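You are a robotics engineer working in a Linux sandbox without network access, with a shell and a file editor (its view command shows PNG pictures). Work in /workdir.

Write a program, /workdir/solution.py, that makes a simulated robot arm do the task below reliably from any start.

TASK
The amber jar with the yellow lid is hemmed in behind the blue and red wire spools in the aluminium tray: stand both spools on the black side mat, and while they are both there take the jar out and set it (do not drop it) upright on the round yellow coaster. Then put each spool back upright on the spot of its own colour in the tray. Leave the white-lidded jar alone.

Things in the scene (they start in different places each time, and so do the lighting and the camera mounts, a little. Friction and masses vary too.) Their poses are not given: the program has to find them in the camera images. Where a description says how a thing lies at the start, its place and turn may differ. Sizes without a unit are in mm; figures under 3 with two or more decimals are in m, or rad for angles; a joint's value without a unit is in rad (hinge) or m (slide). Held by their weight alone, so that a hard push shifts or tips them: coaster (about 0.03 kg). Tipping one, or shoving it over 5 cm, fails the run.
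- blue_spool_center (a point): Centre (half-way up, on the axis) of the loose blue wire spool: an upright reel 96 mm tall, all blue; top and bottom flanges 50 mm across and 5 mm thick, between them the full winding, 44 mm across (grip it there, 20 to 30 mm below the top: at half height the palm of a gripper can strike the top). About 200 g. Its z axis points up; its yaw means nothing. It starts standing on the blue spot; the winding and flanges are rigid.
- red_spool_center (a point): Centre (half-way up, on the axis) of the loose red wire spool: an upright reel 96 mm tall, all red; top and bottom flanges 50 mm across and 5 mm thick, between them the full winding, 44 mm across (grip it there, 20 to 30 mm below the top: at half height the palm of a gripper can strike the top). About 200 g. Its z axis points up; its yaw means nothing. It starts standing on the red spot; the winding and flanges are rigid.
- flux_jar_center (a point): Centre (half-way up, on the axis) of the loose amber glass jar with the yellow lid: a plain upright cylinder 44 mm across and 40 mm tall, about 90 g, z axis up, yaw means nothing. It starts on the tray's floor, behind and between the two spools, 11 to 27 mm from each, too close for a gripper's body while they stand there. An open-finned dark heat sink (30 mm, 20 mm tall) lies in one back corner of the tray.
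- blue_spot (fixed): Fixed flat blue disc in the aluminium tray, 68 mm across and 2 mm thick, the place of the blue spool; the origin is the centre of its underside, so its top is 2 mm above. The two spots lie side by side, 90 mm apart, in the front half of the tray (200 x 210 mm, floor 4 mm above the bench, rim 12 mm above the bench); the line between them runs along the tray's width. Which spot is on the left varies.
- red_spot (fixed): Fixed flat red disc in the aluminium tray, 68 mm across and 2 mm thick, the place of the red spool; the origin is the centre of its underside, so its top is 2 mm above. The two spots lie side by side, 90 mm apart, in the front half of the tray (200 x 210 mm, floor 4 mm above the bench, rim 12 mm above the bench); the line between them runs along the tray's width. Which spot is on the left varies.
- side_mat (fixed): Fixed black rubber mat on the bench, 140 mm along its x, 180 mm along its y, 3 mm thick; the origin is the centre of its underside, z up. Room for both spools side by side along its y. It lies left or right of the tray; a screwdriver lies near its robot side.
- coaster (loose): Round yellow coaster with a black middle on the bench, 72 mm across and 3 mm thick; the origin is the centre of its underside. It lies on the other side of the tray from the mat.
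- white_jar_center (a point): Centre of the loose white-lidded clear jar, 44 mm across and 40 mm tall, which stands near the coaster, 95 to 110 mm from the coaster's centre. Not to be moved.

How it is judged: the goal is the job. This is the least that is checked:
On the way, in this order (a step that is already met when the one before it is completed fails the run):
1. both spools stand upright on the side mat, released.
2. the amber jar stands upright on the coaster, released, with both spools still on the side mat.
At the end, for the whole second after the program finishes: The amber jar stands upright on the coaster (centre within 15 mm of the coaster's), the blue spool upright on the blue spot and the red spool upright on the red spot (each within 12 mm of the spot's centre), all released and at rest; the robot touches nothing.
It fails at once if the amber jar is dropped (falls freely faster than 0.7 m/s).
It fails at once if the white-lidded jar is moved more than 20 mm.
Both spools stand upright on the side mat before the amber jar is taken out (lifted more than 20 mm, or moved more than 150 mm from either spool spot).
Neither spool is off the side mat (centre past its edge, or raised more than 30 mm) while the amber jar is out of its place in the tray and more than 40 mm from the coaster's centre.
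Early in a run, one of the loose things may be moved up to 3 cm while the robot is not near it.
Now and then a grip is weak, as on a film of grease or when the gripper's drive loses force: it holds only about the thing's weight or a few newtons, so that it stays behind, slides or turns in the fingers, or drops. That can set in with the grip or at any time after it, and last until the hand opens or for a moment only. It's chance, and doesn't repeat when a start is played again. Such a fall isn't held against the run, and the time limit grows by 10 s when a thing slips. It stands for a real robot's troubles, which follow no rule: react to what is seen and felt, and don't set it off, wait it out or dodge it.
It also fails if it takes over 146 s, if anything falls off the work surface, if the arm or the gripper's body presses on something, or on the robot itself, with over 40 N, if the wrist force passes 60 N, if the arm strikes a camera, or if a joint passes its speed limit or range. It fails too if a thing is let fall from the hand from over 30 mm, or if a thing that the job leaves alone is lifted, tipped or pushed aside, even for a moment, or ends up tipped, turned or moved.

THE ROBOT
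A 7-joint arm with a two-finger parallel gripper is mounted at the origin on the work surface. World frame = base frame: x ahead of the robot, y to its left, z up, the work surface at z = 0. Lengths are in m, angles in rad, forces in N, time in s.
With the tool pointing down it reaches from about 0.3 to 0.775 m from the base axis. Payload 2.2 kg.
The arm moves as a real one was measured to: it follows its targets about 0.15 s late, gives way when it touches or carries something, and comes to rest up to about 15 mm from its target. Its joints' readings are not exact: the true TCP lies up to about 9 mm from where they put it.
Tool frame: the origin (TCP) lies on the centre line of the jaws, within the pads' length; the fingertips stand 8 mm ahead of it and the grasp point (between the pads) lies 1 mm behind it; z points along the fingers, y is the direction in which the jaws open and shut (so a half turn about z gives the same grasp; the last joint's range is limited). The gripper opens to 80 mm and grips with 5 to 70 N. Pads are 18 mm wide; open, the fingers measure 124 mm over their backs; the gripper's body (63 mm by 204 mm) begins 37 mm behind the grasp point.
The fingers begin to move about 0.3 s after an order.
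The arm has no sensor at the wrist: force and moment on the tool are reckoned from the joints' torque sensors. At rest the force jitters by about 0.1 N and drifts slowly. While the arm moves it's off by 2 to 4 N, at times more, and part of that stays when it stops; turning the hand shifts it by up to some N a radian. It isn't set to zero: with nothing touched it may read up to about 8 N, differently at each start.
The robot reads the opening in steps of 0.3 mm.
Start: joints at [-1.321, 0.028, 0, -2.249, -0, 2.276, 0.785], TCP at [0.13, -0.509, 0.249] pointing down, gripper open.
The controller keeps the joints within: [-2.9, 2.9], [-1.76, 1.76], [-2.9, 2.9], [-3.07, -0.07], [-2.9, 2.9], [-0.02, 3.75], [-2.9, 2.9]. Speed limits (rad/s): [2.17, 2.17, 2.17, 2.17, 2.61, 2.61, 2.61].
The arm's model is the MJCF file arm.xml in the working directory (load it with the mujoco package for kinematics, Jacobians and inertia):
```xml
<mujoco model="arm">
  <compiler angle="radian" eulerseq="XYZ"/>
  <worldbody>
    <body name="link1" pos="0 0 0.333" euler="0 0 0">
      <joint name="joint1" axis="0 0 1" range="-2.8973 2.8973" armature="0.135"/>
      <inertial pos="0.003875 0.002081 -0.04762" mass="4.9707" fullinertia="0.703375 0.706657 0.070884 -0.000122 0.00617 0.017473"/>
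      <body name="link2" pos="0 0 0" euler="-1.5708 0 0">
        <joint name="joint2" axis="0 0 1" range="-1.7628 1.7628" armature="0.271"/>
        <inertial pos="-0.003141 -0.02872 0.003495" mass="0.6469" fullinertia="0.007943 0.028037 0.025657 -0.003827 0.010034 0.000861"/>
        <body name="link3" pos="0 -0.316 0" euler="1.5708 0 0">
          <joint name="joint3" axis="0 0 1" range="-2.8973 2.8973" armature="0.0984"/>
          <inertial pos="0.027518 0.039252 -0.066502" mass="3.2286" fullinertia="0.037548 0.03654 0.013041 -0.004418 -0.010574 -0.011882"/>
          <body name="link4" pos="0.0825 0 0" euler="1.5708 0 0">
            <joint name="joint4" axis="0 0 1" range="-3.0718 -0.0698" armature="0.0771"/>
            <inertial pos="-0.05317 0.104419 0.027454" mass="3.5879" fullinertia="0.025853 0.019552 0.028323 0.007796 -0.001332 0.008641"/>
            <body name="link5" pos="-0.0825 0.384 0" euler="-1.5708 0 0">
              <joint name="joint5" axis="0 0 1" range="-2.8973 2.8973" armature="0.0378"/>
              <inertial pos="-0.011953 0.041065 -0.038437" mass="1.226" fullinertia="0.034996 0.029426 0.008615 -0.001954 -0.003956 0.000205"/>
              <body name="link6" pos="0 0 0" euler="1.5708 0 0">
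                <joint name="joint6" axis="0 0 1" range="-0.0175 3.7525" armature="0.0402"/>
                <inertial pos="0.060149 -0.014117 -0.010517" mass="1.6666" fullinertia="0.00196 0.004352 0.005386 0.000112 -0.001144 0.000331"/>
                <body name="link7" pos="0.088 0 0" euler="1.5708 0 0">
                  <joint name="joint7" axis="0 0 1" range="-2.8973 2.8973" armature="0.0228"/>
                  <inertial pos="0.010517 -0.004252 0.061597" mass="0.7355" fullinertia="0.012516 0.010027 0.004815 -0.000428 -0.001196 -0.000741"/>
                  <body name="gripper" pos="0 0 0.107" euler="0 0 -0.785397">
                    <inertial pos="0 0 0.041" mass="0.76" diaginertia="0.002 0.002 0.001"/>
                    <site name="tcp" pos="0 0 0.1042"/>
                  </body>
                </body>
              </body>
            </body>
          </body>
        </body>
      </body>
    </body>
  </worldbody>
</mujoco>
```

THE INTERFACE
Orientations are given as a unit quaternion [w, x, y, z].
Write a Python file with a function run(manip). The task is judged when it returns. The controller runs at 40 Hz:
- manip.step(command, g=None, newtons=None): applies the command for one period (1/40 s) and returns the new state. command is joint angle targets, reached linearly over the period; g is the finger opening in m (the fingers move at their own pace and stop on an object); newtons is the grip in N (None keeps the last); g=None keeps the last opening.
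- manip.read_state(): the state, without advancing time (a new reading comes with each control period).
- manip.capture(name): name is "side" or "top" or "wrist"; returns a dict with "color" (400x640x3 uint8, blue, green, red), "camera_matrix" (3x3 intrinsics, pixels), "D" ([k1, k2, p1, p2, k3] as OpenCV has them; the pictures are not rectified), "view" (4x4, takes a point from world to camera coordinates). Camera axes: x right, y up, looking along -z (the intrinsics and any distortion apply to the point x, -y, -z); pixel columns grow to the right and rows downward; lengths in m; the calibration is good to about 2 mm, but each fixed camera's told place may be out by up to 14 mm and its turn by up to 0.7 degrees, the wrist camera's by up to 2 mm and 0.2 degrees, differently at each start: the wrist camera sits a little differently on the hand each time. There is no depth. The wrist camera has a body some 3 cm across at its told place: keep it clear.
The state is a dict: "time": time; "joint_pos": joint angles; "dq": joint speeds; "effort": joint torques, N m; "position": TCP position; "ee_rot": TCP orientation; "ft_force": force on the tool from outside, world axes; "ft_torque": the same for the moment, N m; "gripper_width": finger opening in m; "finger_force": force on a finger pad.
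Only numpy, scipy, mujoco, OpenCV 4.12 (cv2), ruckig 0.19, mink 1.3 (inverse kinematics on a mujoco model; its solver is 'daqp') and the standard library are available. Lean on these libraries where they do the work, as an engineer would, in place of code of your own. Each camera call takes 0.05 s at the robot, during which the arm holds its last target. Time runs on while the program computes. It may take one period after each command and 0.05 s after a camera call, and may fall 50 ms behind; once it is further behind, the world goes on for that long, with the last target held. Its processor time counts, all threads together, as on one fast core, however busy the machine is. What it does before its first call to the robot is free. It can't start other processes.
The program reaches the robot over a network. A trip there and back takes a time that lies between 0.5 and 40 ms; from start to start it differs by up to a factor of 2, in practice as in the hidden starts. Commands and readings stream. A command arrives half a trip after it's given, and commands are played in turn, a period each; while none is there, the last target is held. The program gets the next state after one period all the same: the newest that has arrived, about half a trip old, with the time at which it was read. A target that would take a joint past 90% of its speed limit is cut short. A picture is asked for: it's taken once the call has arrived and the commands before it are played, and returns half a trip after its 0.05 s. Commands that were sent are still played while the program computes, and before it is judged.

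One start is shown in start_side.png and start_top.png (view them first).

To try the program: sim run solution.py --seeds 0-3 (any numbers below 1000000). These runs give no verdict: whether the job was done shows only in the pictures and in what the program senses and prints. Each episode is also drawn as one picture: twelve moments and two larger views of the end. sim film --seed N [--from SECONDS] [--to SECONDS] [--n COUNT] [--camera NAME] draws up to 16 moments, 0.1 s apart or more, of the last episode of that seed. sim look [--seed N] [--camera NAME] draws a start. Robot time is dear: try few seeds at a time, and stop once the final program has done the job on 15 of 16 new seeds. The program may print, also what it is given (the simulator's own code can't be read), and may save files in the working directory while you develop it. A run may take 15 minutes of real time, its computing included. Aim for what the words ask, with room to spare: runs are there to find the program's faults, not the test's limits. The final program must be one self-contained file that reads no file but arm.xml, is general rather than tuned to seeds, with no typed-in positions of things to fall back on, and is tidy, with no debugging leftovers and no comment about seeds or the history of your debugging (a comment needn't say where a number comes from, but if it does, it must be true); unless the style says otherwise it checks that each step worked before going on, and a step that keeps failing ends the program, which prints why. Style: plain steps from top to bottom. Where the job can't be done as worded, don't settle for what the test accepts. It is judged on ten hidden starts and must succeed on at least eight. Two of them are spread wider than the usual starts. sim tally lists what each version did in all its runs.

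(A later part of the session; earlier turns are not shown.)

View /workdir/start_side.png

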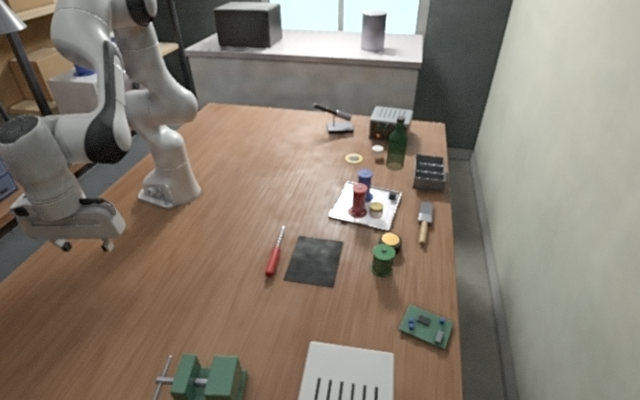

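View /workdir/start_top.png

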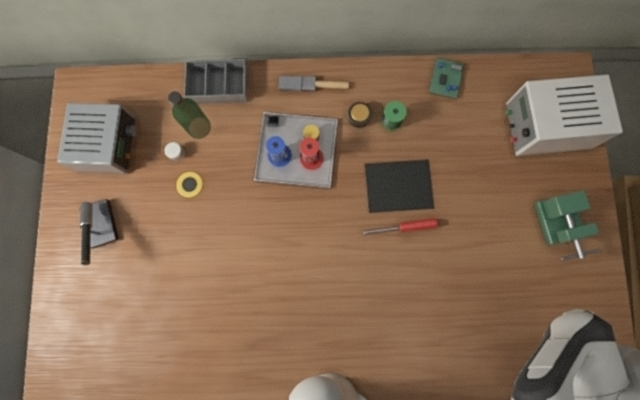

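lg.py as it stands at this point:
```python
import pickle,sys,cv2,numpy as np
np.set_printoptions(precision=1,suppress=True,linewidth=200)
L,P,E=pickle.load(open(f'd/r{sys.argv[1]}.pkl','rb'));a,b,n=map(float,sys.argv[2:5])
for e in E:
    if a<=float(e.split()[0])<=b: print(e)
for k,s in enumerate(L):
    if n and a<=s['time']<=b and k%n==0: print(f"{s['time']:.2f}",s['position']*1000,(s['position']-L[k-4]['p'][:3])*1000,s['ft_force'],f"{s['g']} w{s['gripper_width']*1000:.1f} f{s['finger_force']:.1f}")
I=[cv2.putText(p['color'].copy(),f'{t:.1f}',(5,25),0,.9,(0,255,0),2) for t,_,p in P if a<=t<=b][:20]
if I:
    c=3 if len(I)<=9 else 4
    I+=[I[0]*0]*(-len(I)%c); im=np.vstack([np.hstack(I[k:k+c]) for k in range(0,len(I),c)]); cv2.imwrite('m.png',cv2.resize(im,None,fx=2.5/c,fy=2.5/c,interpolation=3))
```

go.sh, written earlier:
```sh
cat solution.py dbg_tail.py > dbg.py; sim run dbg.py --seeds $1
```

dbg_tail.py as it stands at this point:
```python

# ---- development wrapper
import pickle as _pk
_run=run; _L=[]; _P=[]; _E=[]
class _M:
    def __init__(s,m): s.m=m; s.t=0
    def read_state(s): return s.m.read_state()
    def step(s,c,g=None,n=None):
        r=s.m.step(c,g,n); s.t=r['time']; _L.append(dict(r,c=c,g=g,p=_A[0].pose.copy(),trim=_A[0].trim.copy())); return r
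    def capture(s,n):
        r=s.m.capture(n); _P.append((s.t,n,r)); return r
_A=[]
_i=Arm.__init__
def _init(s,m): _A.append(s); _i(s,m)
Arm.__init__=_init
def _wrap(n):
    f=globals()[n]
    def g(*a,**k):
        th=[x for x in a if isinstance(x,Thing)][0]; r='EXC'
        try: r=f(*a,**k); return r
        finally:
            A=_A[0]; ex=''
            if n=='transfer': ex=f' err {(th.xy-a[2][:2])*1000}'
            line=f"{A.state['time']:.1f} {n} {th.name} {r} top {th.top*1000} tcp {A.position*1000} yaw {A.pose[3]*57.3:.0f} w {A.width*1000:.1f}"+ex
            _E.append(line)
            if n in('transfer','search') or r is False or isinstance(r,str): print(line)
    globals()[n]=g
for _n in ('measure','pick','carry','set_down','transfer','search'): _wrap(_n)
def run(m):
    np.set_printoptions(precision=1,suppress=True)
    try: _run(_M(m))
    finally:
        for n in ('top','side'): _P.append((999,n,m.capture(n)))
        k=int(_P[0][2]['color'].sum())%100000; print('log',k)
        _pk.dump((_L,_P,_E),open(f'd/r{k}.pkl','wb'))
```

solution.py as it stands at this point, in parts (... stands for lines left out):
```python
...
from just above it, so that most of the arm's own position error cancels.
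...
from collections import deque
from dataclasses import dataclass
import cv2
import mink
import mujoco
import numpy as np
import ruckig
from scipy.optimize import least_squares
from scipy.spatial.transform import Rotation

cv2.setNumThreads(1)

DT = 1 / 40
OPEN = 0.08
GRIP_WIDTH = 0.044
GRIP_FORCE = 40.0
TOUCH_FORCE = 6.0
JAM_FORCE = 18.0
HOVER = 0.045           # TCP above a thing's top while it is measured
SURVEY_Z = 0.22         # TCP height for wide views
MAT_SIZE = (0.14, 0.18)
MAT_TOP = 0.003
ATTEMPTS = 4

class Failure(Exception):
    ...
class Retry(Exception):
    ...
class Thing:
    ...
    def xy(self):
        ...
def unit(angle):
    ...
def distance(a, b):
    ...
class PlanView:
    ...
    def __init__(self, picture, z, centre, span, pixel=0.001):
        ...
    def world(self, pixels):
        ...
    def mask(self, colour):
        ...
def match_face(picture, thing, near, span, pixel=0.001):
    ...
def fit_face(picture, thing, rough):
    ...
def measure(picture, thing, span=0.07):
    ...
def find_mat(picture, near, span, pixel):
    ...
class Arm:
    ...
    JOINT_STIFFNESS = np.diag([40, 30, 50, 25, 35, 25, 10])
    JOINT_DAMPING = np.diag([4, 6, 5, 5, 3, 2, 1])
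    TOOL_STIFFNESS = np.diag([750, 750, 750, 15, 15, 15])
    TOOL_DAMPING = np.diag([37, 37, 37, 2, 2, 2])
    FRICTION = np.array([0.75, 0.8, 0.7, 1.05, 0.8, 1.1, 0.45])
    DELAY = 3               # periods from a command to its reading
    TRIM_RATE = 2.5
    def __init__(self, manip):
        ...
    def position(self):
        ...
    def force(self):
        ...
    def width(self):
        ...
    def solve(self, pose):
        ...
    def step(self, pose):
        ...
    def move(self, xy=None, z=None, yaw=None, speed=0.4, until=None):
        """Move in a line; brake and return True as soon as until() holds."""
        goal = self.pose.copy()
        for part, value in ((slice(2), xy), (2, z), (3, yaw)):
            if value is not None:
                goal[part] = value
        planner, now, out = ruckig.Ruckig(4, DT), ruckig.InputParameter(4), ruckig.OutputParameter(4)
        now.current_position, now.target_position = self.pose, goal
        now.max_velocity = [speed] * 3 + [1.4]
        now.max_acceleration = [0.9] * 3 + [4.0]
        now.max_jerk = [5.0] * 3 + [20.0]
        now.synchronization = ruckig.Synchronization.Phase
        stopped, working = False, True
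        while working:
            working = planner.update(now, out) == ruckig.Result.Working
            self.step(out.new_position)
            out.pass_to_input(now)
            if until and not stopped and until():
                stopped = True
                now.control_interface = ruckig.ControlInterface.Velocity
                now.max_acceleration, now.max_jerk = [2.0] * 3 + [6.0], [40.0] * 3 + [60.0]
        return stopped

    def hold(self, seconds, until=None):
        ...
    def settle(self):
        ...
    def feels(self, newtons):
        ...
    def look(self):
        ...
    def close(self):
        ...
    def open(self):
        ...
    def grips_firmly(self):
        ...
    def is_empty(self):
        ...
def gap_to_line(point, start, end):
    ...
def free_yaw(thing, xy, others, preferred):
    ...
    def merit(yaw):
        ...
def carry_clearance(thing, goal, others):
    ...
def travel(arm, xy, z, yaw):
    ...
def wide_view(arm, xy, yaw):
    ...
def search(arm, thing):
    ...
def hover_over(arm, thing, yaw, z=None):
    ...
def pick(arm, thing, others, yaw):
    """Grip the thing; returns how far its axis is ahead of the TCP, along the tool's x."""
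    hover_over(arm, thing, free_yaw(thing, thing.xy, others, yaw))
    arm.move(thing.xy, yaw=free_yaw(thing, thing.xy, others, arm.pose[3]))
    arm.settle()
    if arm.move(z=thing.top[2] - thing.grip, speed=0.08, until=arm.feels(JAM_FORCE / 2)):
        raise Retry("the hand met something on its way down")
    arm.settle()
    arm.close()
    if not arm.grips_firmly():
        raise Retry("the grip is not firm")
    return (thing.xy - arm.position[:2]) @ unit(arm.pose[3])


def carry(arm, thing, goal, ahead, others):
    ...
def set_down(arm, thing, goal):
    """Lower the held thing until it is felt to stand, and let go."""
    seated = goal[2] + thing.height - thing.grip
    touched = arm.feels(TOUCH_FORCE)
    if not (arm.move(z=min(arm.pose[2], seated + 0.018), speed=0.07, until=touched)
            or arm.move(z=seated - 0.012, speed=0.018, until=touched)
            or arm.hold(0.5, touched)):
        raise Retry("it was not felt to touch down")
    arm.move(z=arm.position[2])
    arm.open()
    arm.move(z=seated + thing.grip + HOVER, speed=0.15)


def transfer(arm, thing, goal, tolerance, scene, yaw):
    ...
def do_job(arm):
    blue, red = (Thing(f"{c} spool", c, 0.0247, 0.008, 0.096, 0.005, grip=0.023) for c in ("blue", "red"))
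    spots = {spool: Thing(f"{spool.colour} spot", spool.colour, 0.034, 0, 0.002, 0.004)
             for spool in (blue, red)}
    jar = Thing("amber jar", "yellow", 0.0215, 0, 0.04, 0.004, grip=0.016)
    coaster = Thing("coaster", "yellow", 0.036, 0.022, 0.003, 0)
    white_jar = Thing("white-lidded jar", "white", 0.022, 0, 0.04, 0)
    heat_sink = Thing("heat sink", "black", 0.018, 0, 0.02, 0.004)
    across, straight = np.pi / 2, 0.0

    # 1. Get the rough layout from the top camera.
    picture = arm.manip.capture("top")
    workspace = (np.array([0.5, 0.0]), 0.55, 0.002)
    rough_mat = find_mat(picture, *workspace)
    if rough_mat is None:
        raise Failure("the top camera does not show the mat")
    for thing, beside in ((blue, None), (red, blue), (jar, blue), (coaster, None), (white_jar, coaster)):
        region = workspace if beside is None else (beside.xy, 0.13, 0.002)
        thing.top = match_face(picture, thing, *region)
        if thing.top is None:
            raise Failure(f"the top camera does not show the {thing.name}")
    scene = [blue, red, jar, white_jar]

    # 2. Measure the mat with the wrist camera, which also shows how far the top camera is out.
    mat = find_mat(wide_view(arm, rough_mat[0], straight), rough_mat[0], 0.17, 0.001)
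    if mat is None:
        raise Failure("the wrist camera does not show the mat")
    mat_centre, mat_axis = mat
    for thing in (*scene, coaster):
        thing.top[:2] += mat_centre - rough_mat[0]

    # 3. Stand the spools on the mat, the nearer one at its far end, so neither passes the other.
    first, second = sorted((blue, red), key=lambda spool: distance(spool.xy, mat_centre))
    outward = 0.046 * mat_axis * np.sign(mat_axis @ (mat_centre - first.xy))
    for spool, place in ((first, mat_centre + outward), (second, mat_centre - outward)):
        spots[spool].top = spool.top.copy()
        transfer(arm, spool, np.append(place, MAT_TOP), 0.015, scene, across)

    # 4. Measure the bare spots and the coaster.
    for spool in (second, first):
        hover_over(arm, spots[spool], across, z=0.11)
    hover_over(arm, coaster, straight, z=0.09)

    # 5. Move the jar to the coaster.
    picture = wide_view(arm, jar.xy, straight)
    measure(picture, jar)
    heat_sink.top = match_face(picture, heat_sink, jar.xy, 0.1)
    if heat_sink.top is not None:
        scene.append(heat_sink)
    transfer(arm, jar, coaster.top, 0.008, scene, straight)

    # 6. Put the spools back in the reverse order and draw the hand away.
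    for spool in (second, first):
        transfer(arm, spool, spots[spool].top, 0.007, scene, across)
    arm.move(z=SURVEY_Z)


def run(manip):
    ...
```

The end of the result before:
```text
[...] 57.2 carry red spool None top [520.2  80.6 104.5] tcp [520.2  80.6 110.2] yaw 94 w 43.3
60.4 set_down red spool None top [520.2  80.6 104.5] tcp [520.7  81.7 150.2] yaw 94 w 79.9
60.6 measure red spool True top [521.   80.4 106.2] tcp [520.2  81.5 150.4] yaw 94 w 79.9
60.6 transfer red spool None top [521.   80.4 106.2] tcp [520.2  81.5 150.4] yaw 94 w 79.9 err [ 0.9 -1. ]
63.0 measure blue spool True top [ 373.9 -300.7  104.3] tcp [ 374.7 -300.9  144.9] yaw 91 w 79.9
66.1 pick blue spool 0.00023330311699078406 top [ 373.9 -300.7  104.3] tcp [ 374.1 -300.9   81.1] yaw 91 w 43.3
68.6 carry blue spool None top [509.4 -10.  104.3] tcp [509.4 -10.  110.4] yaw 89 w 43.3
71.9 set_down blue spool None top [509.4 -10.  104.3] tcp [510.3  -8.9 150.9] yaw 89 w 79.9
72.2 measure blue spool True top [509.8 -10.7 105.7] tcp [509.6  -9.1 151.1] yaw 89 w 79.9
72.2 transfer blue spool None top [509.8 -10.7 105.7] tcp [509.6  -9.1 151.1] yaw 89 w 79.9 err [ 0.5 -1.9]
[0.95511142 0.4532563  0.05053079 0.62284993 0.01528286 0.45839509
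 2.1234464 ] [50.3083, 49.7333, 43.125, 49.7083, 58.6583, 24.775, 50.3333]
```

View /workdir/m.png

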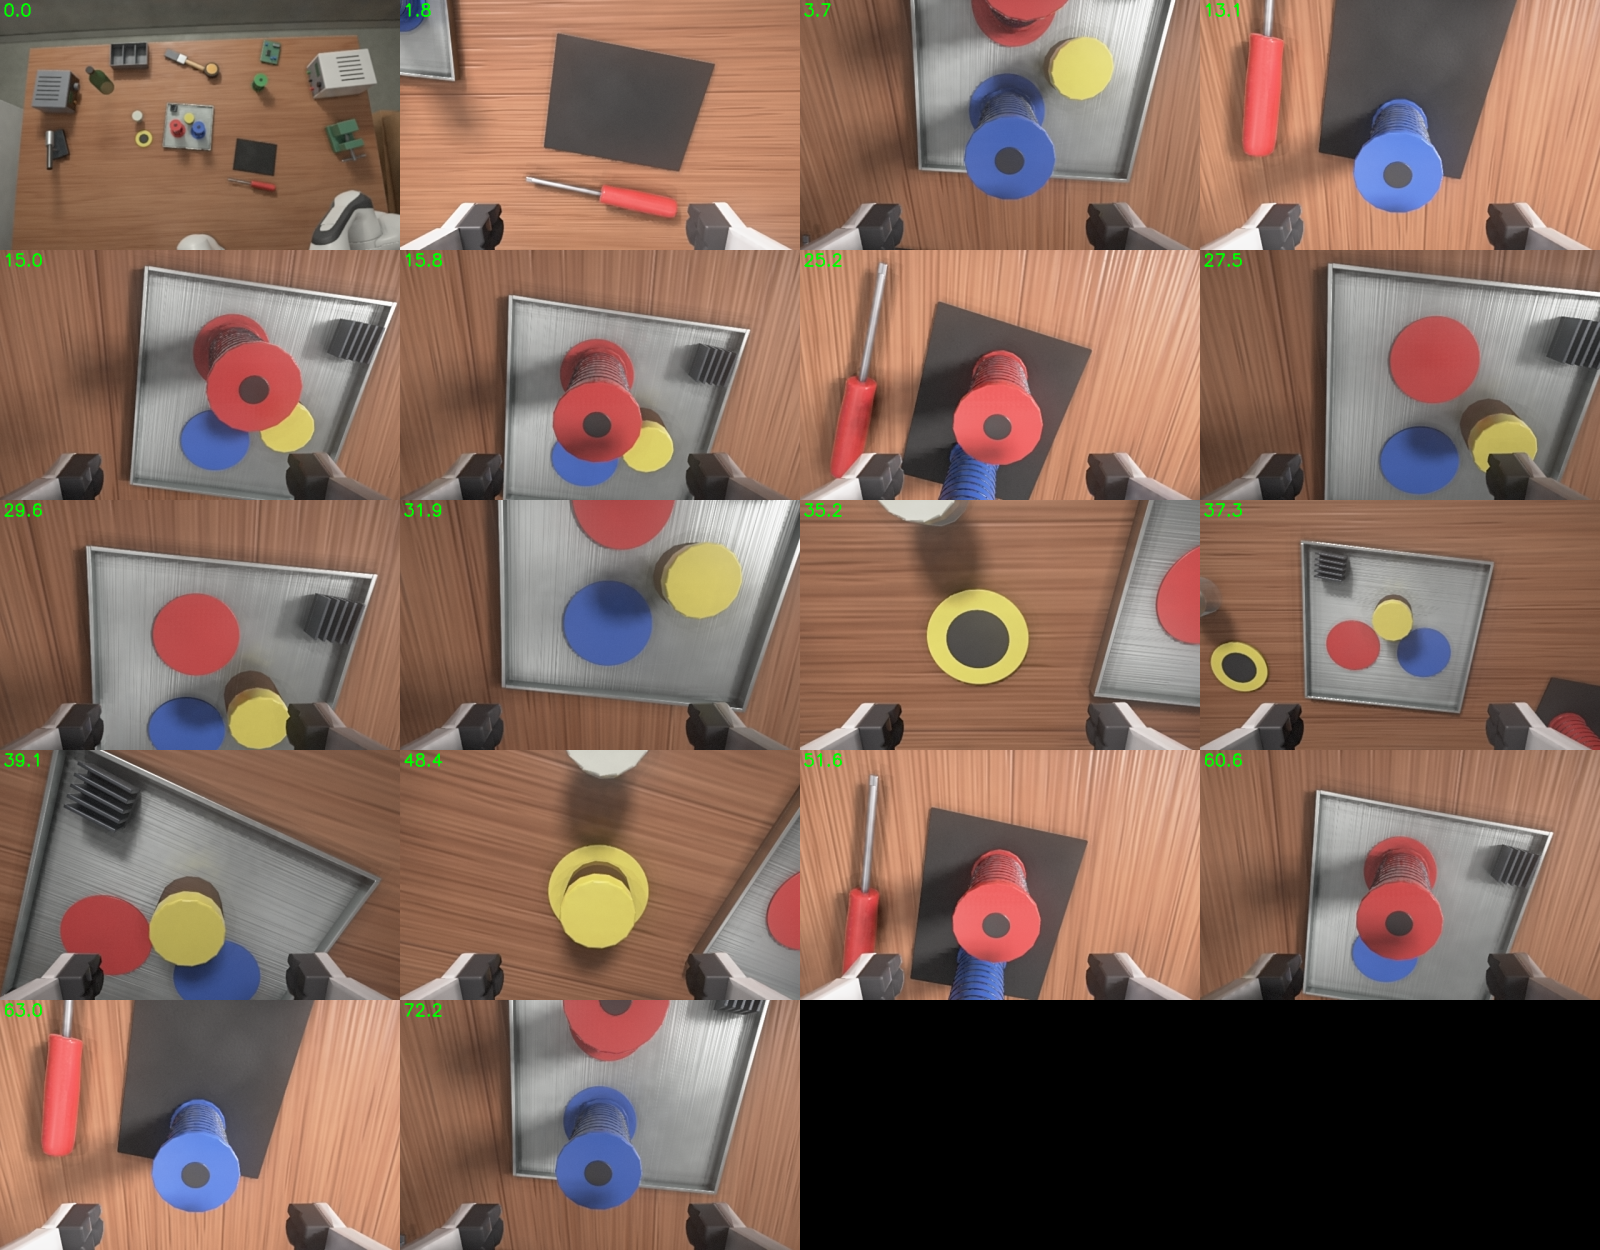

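```bash
cd /workdir; python - <<'E'
s=open('solution.py').read()
s=s.replace('[speed] * 3 + [1.4]','[speed] * 3 + [1.0]').replace('TOUCH_FORCE = 6.0\nJAM_FORCE = 18.0','TOUCH_FORCE = 10.0').replace('JAM_FORCE / 2','TOUCH_FORCE')
s=s.replace('''    picture = wide_view(arm, jar.xy, straight)
    measure(picture, jar)
    heat_sink.top = match_face(picture, heat_sink, jar.xy, 0.1)
    if heat_sink.top is not None:
        scene.append(heat_sink)
''','')
s=s.replace('''    scene = [blue, red, jar, white_jar]
''','''    heat_sink.top = match_face(picture, heat_sink, jar.xy, 0.1, 0.002)
    scene = [thing for thing in (blue, red, jar, white_jar, heat_sink) if thing.top is not None]
''')
open('solution.py','w').write(s)
s=open('dbg_tail.py').read()
s=s.replace("            if n=='transfer': ex","            if n in('pick','carry'): A.manip.capture('wrist')\n            if n=='transfer': ex")
s=s.replace("        k=int(","""        t0=None;ev=[]
        for s in _L:
            if s['g']>0: t0=None
            elif t0 is None: t0=s['time']
            elif s['time']-t0>1 and (s['finger_force']<35 or abs(s['gripper_width']-.044)>.0015): ev.append((round(s['time'],2),round(s['gripper_width']*1e3,1),round(s['finger_force'],1)))
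        if ev: print('odd grip',len(ev),ev[::max(1,len(ev)//8)])
        k=int(""")
open('dbg_tail.py','w').write(s)
E
sh go.sh 2-7
```

```text
seed 2: ran (75.16 s, 0.09 s of it while the program computed)
  peaks (forces smoothed over 0.04 s; joint_speed as a share of its limit): {'wrist_N': 11.9, 'joint_speed': 0.65}
  printed:
    14.7 transfer blue spool None top [404.  279.3 104.1] tcp [401.8 277.7 143.8] yaw 95 w 79.9 err [2.1 1.8]
    27.4 transfer red spool None top [393.7 186.9 103.8] tcp [391.1 186.1 143.5] yaw 90 w 79.9 err [2.2 0.7]
    49.1 transfer amber jar None top [ 414.5 -329.9   45.3] tcp [ 413.6 -326.3   92.5] yaw 2 w 79.9 err [ 0.6 -3. ]
    61.3 transfer red spool None top [430.5 -72.8 105.5] tcp [429.3 -71.7 149.5] yaw 91 w 79.9 err [ 0.5 -1.6]
    72.8 transfer blue spool None top [445.3  17.5 105.3] tcp [444.1  20.  150.3] yaw 88 w 79.9 err [ 0.3 -2.1]
    Done.
    log 26720
seed 3: ran (75.26 s, 0.12 s of it while the program computed)
  peaks (forces smoothed over 0.04 s; joint_speed as a share of its limit): {'wrist_N': 12.07, 'joint_speed': 0.65}
  printed:
    16.0 transfer blue spool None top [452.3 384.  105.1] tcp [452.3 381.6 144.5] yaw 90 w 79.9 err [-0.8  1.4]
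    28.4 transfer red spool None top [450.5 291.8 105.4] tcp [448.7 290.4 143. ] yaw 93 w 79.9 err [1.5 1. ]
    50.8 transfer amber jar None top [ 365.1 -290.9   47.8] tcp [ 362.8 -288.5   93.1] yaw 36 w 79.9 err [ 2.1 -2.1]
    62.6 transfer red spool None top [446.4  46.7 106.4] tcp [444.   47.7 151.3] yaw 86 w 79.9 err [ 1.6 -0.9]
    72.9 transfer blue spool None top [443.4 138.1 106.4] tcp [441.5 139.4 152.5] yaw 92 w 79.9 err [ 1.1 -1.1]
    Done.
    odd grip 9 [(11.55, 43.6, 22.5), (11.57, 43.6, 13.8), (11.6, 43.6, 11.7), (44.04, 43.6, 29.9), (44.07, 43.6, 12.9), (44.09, 43.6, 8.6), (44.12, 43.9, 7.4), (44.14, 43.9, 7.1), (44.17, 43.9, 7.0)]
    log 13571
seed 4: ran (4.89 s)
  peaks (forces smoothed over 0.04 s; joint_speed as a share of its limit): {'wrist_N': 11.95, 'joint_speed': 1.01}
  printed:
    Stopped: the wrist camera does not show the mat.
    log 5649
seed 5: ran (79.25 s, 0.09 s of it while the program computed)
  peaks (forces smoothed over 0.04 s; joint_speed as a share of its limit): {'wrist_N': 12.22, 'joint_speed': 0.63}
  printed:
    15.6 transfer blue spool None top [457.2 330.6 103.5] tcp [454.7 330.3 142. ] yaw 86 w 79.9 err [ 1.2 -0.7]
    28.0 transfer red spool None top [465.1 239.  103.2] tcp [462.3 238.4 142.4] yaw 87 w 79.9 err [ 1.4 -0.6]
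    52.5 transfer amber jar None top [ 418.2 -190.3   47. ] tcp [ 414.9 -187.8   91.5] yaw 21 w 79.9 err [ 3.4 -2. ]
    65.0 transfer red spool None top [595.2 -59.5 105.5] tcp [594.6 -59.1 150.4] yaw 94 w 79.9 err [ 0.7 -0.6]
    76.9 transfer blue spool None top [604.2  30.7 105.1] tcp [602.3  33.2 150.8] yaw 93 w 79.9 err [ 1.3 -1.5]
    Done.
    log 75508
seed 6: ran (76.93 s, 0.07 s of it while the program computed)
  peaks (forces smoothed over 0.04 s; joint_speed as a share of its limit): {'wrist_N': 11.48, 'joint_speed': 0.63}
  printed:
    15.3 transfer blue spool None top [483.8 395.8 105.7] tcp [481.9 395.6 144.5] yaw 94 w 79.9 err [ 0.9 -0.4]
    28.3 transfer red spool None top [487.6 303.  105. ] tcp [485.9 303.2 142. ] yaw 87 w 79.9 err [ 0.9 -1.3]
    50.0 transfer amber jar None top [ 424.6 -202.7   45.7] tcp [ 422.7 -199.3   93.7] yaw -0 w 79.9 err [ 1.6 -3.1]
    62.7 transfer red spool None top [479.2 -70.5 107.6] tcp [476.9 -69.3 151.4] yaw 92 w 79.9 err [ 0.7 -0.4]
    74.6 transfer blue spool None top [484.8  21.4 107.6] tcp [483.   21.9 153.5] yaw 88 w 79.9 err [ 1.2 -0. ]
    Done.
    log 72498
seed 7: ran (78.6 s, 0.07 s of it while the program computed)
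  peaks (forces smoothed over 0.04 s; joint_speed as a share of its limit): {'wrist_N': 8.81, 'joint_speed': 0.7}
  printed:
    13.7 transfer red spool None top [ 461.9 -254.7  105.5] tcp [ 463.1 -257.5  143.1] yaw 91 w 79.9 err [-0.2  1.6]
    24.6 transfer blue spool None top [ 460.  -163.3  104.6] tcp [ 460.5 -164.8  143. ] yaw 90 w 79.9 err [0.3 1. ]
    53.2 measure amber jar False top [405.4 424.6  48.7] tcp [405.3 425.8  91.7] yaw 11 w 79.9
    amber jar: it is not seen where it was put
    55.0 search amber jar None top [411.6 424.9  49.3] tcp [424.8 428.6 219.1] yaw 11 w 79.9
    55.0 transfer amber jar None top [411.6 424.9  49.3] tcp [424.8 428.6 219.1] yaw 11 w 79.9 err [ 6.8 -0.9]
    66.5 transfer blue spool None top [637.4  53.7 107.7] tcp [636.5  54.2 152.9] yaw 90 w 79.9 err [ 1.5 -1. ]
    76.3 transfer red spool None top [632.2 -38.3 107.3] tcp [632.9 -37.4 151.7] yaw 92 w 79.9 err [ 0.5 -1.7]
    Done.
    log 86382
seed 2 drawn, picture: /workdir/pics/film_10_2.png
seed 3 drawn, picture: /workdir/pics/film_10_3.png
seed 4 drawn, picture: /workdir/pics/film_10_4.png
seed 5 drawn, picture: /workdir/pics/film_10_5.png
seed 6 drawn, picture: /workdir/pics/film_10_6.png
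seed 7 drawn, picture: /workdir/pics/film_10_7.png
6 run
```

```bash
cd /workdir; python lg.py 13571 11.3 11.9 1;python lg.py 13571 43.9 44.5 1; python lg.py 13571 7 52 0 >/dev/null; cp m.png m3.png; python lg.py 86382 30 56 0; cp m.png m2.png; python lg.py 5649 0 1000 0; python -c "
import pickle,numpy as np
np.set_printoptions(precision=2,suppress=True,linewidth=200)
L,P,E=pickle.load(open('d/r5649.pkl','rb'))
for s in L[::6]: print(round(s['time'],2),s['p'],s['joint_pos'],s['dq'])"
```

View /workdir/m.png

View /workdir/m2.png

View /workdir/m3.png

```text
11.8 carry blue spool None top [454.  383.6 106.4] tcp [454.  383.6 112.1] yaw 90 w 43.3
11.30 [449.7 316.9 112.2] [-0.3  0.1 -0.2] [-1.3 -3.9 -3.5] 0.0 w43.3 f39.9
11.32 [449.9 322.4 112.3] [-0.3  0.  -0.1] [-0.6 -3.  -3.4] 0.0 w43.3 f39.9
11.35 [450.2 327.8 112.3] [-0.3 -0.  -0.1] [-1.6 -1.7 -2.6] 0.0 w43.3 f39.9
11.38 [450.4 333.3 112.4] [-0.3 -0.1 -0. ] [-1.1 -2.3 -1.3] 0.0 w43.3 f39.9
11.40 [450.7 338.7 112.4] [-0.4 -0.1  0. ] [-2.  -2.9 -2.4] 0.0 w43.3 f39.9
11.43 [450.9 344.2 112.4] [-0.4 -0.1  0. ] [-1.6 -2.2 -2.7] 0.0 w43.3 f39.9
11.45 [451.2 349.5 112.4] [-0.4 -0.1  0. ] [-1.9 -1.1 -2.6] 0.0 w43.3 f39.9
11.47 [451.5 354.7 112.4] [-0.3 -0.1  0.1] [-2.4 -2.  -3.8] 0.0 w43.3 f39.9
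11.50 [451.8 359.6 112.5] [-0.3 -0.   0.1] [-2.1 -1.5 -2.9] 0.0 w43.3 f39.9
11.53 [452.1 364.2 112.5] [-0.2  0.1  0.1] [-1.4 -1.7 -2.1] 0.0 w43.3 f39.9
11.55 [452.4 368.4 112.5] [-0.   0.2  0.1] [-1.2 -1.8 -1.4] 0.0 w43.6 f22.5
11.57 [452.7 372.1 112.5] [0.1 0.4 0.1] [-2.1 -0.6 -1.3] 0.0 w43.6 f13.8
11.60 [453.  375.3 112.5] [0.2 0.6 0.1] [-1.9 -1.  -1. ] 0.0 w43.6 f11.7
11.62 [453.3 377.9 112.5] [0.4 0.7 0.1] [-1.6 -0.2 -1.7] 0.0 w43.3 f40.0
11.65 [453.5 380.  112.5] [0.5 0.9 0.1] [-1.1 -0.7 -1.3] 0.0 w43.3 f40.0
11.68 [453.7 381.5 112.4] [0.6 1.1 0. ] [-1.7 -1.7 -1.7] 0.0 w43.3 f40.0
11.70 [453.8 382.5 112.4] [ 0.7  1.2 -0. ] [-2.  -1.9 -2.2] 0.0 w43.3 f40.0
11.72 [453.9 383.2 112.3] [ 0.7  1.2 -0.1] [-2.2 -2.1 -2. ] 0.0 w43.3 f40.0
11.75 [453.9 383.6 112.2] [ 0.8  1.2 -0.2] [-1.8 -2.1 -2.2] 0.0 w43.3 f40.0
11.78 [453.9 383.6 112.1] [ 0.8  1.2 -0.3] [-1.8 -2.2 -1.9] 0.0 w43.3 f40.0
11.80 [453.9 383.6 112.1] [ 0.8  1.1 -0.3] [-2.2 -3.2 -2.5] 0.0 w43.3 f40.0
11.82 [454.  383.6 112. ] [ 0.8  1.1 -0.3] [-2.1 -3.1 -2.2] 0.0 w43.3 f40.0
11.85 [454.  383.6 112.1] [ 0.8  1.  -0.3] [-1.8 -2.7 -2. ] 0.0 w43.3 f40.0
43.9 pick amber jar -0.0003593349814942555 top [500.4 103.1  47.7] tcp [500.6 103.4  31.2] yaw 42 w 43.3
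43.94 [500.6 103.4  31.2] [ 0.2  0.3 -0.5] [-1.8 -0.7  0.5] 0.0 w43.3 f40.0
43.97 [500.6 103.4  31.2] [ 0.2  0.3 -0.6] [-1.9 -0.7  0.5] 0.0 w43.3 f40.0
43.99 [500.6 103.4  31.2] [ 0.2  0.3 -0.6] [-2.  -0.8  0.6] 0.0 w43.3 f40.0
44.02 [500.6 103.4  31.2] [ 0.2  0.3 -0.6] [-1.9 -0.7  0.5] 0.0 w43.3 f40.0
44.04 [500.6 103.4  31.2] [ 0.3  0.3 -0.5] [-1.6 -0.9  0.5] 0.0 w43.6 f29.9
44.07 [500.8 103.4  31.4] [ 0.4  0.3 -0.4] [-2.5 -1.1 -0.5] 0.0 w43.6 f12.9
44.09 [500.9 103.4  31.7] [ 0.5  0.3 -0.4] [-2.4 -0.4 -1.8] 0.0 w43.6 f8.6
44.12 [501.3 103.5  32.3] [ 0.9  0.4 -0.3] [-2.6 -0.2 -2.2] 0.0 w43.9 f7.4
44.14 [501.7 103.6  33.2] [ 1.3  0.5 -0.2] [-2.6 -0.1 -2.8] 0.0 w43.9 f7.1
44.17 [502.3 103.7  34.4] [ 1.9  0.6 -0.1] [-1.7 -0.2 -3.1] 0.0 w43.9 f7.0
44.19 [502.7 103.8  36. ] [ 2.3  0.7 -0.1] [-1.8 -0.2 -3.4] 0.0 w43.3 f40.1
44.22 [503.1 103.9  37.9] [ 2.7  0.8 -0.2] [-2.2 -0.  -3.1] 0.0 w43.3 f40.0
44.24 [503.3 103.9  40. ] [ 2.9  0.8 -0.3] [-2.   0.6 -2.9] 0.0 w43.3 f40.0
44.27 [503.5 104.   42.3] [ 3.1  0.9 -0.4] [-1.3 -0.  -2.8] 0.0 w43.3 f40.0
44.29 [503.6 104.   44.7] [ 3.2  0.9 -0.6] [ 0.   0.4 -1.9] 0.0 w43.3 f40.0
44.32 [503.6 104.   47.2] [ 3.2  0.9 -0.8] [ 0.5 -0.1 -1.6] 0.0 w43.3 f40.0
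44.34 [503.6 104.   49.6] [ 3.2  0.9 -0.9] [-0.2  0.4 -1.5] 0.0 w43.3 f40.0
44.37 [503.5 104.   51.9] [ 3.1  0.9 -1. ] [-0.8 -0.1 -1.8] 0.0 w43.3 f40.0
44.39 [503.3 103.9  54.1] [ 2.9  0.8 -1.1] [-1.4 -0.5 -1.4] 0.0 w43.3 f40.0
44.42 [503.1 103.9  56. ] [ 2.7  0.8 -1.2] [-1.6 -0.5 -2. ] 0.0 w43.3 f40.0
44.44 [502.8 103.9  57.6] [ 2.4  0.8 -1.2] [-2.1 -1.  -1.5] 0.0 w43.3 f40.0
44.47 [502.6 103.8  58.9] [ 2.2  0.7 -1.2] [-2.5 -1.1 -1.6] 0.0 w43.3 f40.0
44.49 [502.3 103.8  59.8] [ 1.9  0.7 -1.1] [-2.2 -1.1 -1.8] 0.0 w43.3 f40.0
31.4 measure red spot True top [631.7 -35.7  12.6] tcp [598.7 -30.8 111.5] yaw 90 w 79.9
33.5 measure red spot True top [631.6 -36.7  11.8] tcp [631.1 -35.1 110.8] yaw 90 w 79.9
37.1 measure coaster True top [404.5 426.2   8.1] tcp [396.  409.9  91.4] yaw 0 w 79.9
37.9 measure coaster True top [404.8 425.9   7.8] tcp [404.9 429.   88. ] yaw -0 w 79.9
41.2 measure amber jar True top [692.9  16.6  48.7] tcp [687.   10.5  90. ] yaw 41 w 79.9
45.4 pick amber jar -0.00042745194911124687 top [692.9  16.6  48.7] tcp [693.6  16.6  32.3] yaw 56 w 43.3
48.6 carry amber jar None top [405.4 424.6  48.7] tcp [405.4 424.6  90.6] yaw 11 w 43.3
52.9 set_down amber jar None top [405.4 424.6  48.7] tcp [405.3 426.   91.2] yaw 11 w 79.9
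53.2 measure amber jar False top [405.4 424.6  48.7] tcp [405.3 425.8  91.7] yaw 11 w 79.9
55.0 measure amber jar True top [411.6 424.9  49.3] tcp [424.8 428.6 219.1] yaw 11 w 79.9
55.0 search amber jar None top [411.6 424.9  49.3] tcp [424.8 428.6 219.1] yaw 11 w 79.9
55.0 transfer amber jar None top [411.6 424.9  49.3] tcp [424.8 428.6 219.1] yaw 11 w 79.9 err [ 6.8 -0.9]
0.08 [ 0.13 -0.51  0.25 -1.32] [-1.32  0.03  0.   -2.25  0.    2.28  0.79] [-0. -0. -0. -0. -0. -0.  0.]
0.23 [ 0.13 -0.5   0.25 -1.31] [-1.32  0.03  0.   -2.25 -0.    2.28  0.79] [ 0.02 -0.01 -0.   -0.05 -0.    0.04  0.  ]
0.38 [ 0.15 -0.48  0.25 -1.28] [-1.3   0.02  0.   -2.28  0.    2.3   0.79] [ 0.28 -0.21  0.   -0.34  0.    0.2   0.06]
0.53 [ 0.19 -0.44  0.25 -1.21] [-1.23 -0.03  0.   -2.35  0.    2.33  0.81] [ 0.62 -0.46  0.01 -0.55  0.    0.11  0.21]
0.68 [ 0.25 -0.38  0.24 -1.12] [-1.11 -0.11  0.   -2.43 -0.    2.34  0.85] [ 1.01 -0.52  0.01 -0.58 -0.    0.01  0.42]
0.83 [ 0.31 -0.32  0.24 -1.02] [-0.94 -0.17  0.   -2.5   0.    2.34  0.93] [ 1.19 -0.28  0.01 -0.32 -0.   -0.    0.56]
0.98 [ 0.36 -0.26  0.24 -0.92] [-0.76 -0.19  0.01 -2.53  0.    2.34  1.02] [ 1.25  0.03  0.    0.   -0.   -0.    0.6 ]
1.13 [ 0.42 -0.2   0.24 -0.82] [-0.58 -0.16  0.01 -2.5  -0.    2.34  1.11] [ 1.22  0.36 -0.    0.35 -0.   -0.    0.56]
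1.28 [ 0.48 -0.14  0.24 -0.72] [-0.4  -0.09  0.01 -2.42 -0.    2.32  1.18] [ 1.1   0.61  0.    0.73 -0.   -0.23  0.44]
1.43 [ 0.53 -0.08  0.23 -0.63] [-0.25  0.02  0.01 -2.3   0.    2.29  1.24] [ 0.95  0.77 -0.    0.92  0.   -0.17  0.29]
1.58 [ 0.59 -0.02  0.23 -0.53] [-0.12  0.14  0.   -2.14  0.    2.26  1.27] [ 0.81  0.9  -0.01  1.16 -0.   -0.23  0.13]
1.73 [ 0.65  0.04  0.23 -0.43] [-0.01  0.29  0.   -1.95  0.    2.21  1.28] [ 0.68  1.03 -0.02  1.47 -0.   -0.41 -0.  ]
1.88 [ 0.7   0.1   0.23 -0.33] [ 0.08  0.45 -0.   -1.7  -0.    2.14  1.27] [ 0.52  1.16 -0.03  1.78 -0.   -0.63 -0.09]
2.03 [ 0.76  0.16  0.22 -0.23] [ 0.15  0.63 -0.01 -1.43  0.    2.03  1.25] [ 0.32  1.14 -0.04  1.72 -0.   -0.76 -0.15]
2.18 [ 0.82  0.22  0.22 -0.14] [ 0.18  0.8  -0.01 -1.19  0.    1.91  1.23] [ 0.14  1.11 -0.04  1.45  0.   -0.77 -0.12]
2.33 [ 0.86  0.26  0.22 -0.06] [ 0.19  0.91 -0.02 -1.    0.    1.84  1.22] [-0.    0.31 -0.    0.7  -0.   -0.62 -0.11]
2.48 [ 0.89  0.29  0.22 -0.01] [ 0.2   0.95 -0.02 -0.97 -0.    1.78  1.2 ] [ 0.06  0.19 -0.   -0.12 -0.    0.03 -0.1 ]
2.63 [ 0.9   0.3   0.22 -0.  ] [ 0.21  0.93 -0.02 -1.05  0.    1.84  1.18] [ 0.18 -0.49  0.01 -0.97  0.03  0.61 -0.16]
2.78 [ 0.9   0.3   0.22 -0.  ] [ 0.24  0.81 -0.01 -1.2   0.01  1.96  1.15] [ 0.2  -1.06  0.02 -0.99  0.05  0.8  -0.23]
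2.93 [ 0.9   0.3   0.22 -0.  ] [ 0.27  0.63 -0.01 -1.36  0.02  2.07  1.11] [ 0.13 -1.36  0.05 -1.16  0.06  0.72 -0.3 ]
3.08 [ 0.9   0.3   0.22 -0.  ] [ 0.29  0.43 -0.   -1.56  0.02  2.19  1.06] [ 0.1  -1.23  0.06 -1.54  0.04  0.86 -0.37]
3.23 [ 0.9   0.3   0.22 -0.  ] [ 0.3   0.26  0.01 -1.82  0.03  2.33  1.01] [ 0.11 -1.05  0.05 -1.83 -0.    0.98 -0.36]
3.38 [ 0.9   0.3   0.22 -0.  ] [ 0.32  0.11  0.02 -2.11  0.03  2.45  0.96] [ 0.05 -0.77  0.02 -2.17  0.01  0.26 -0.16]
```

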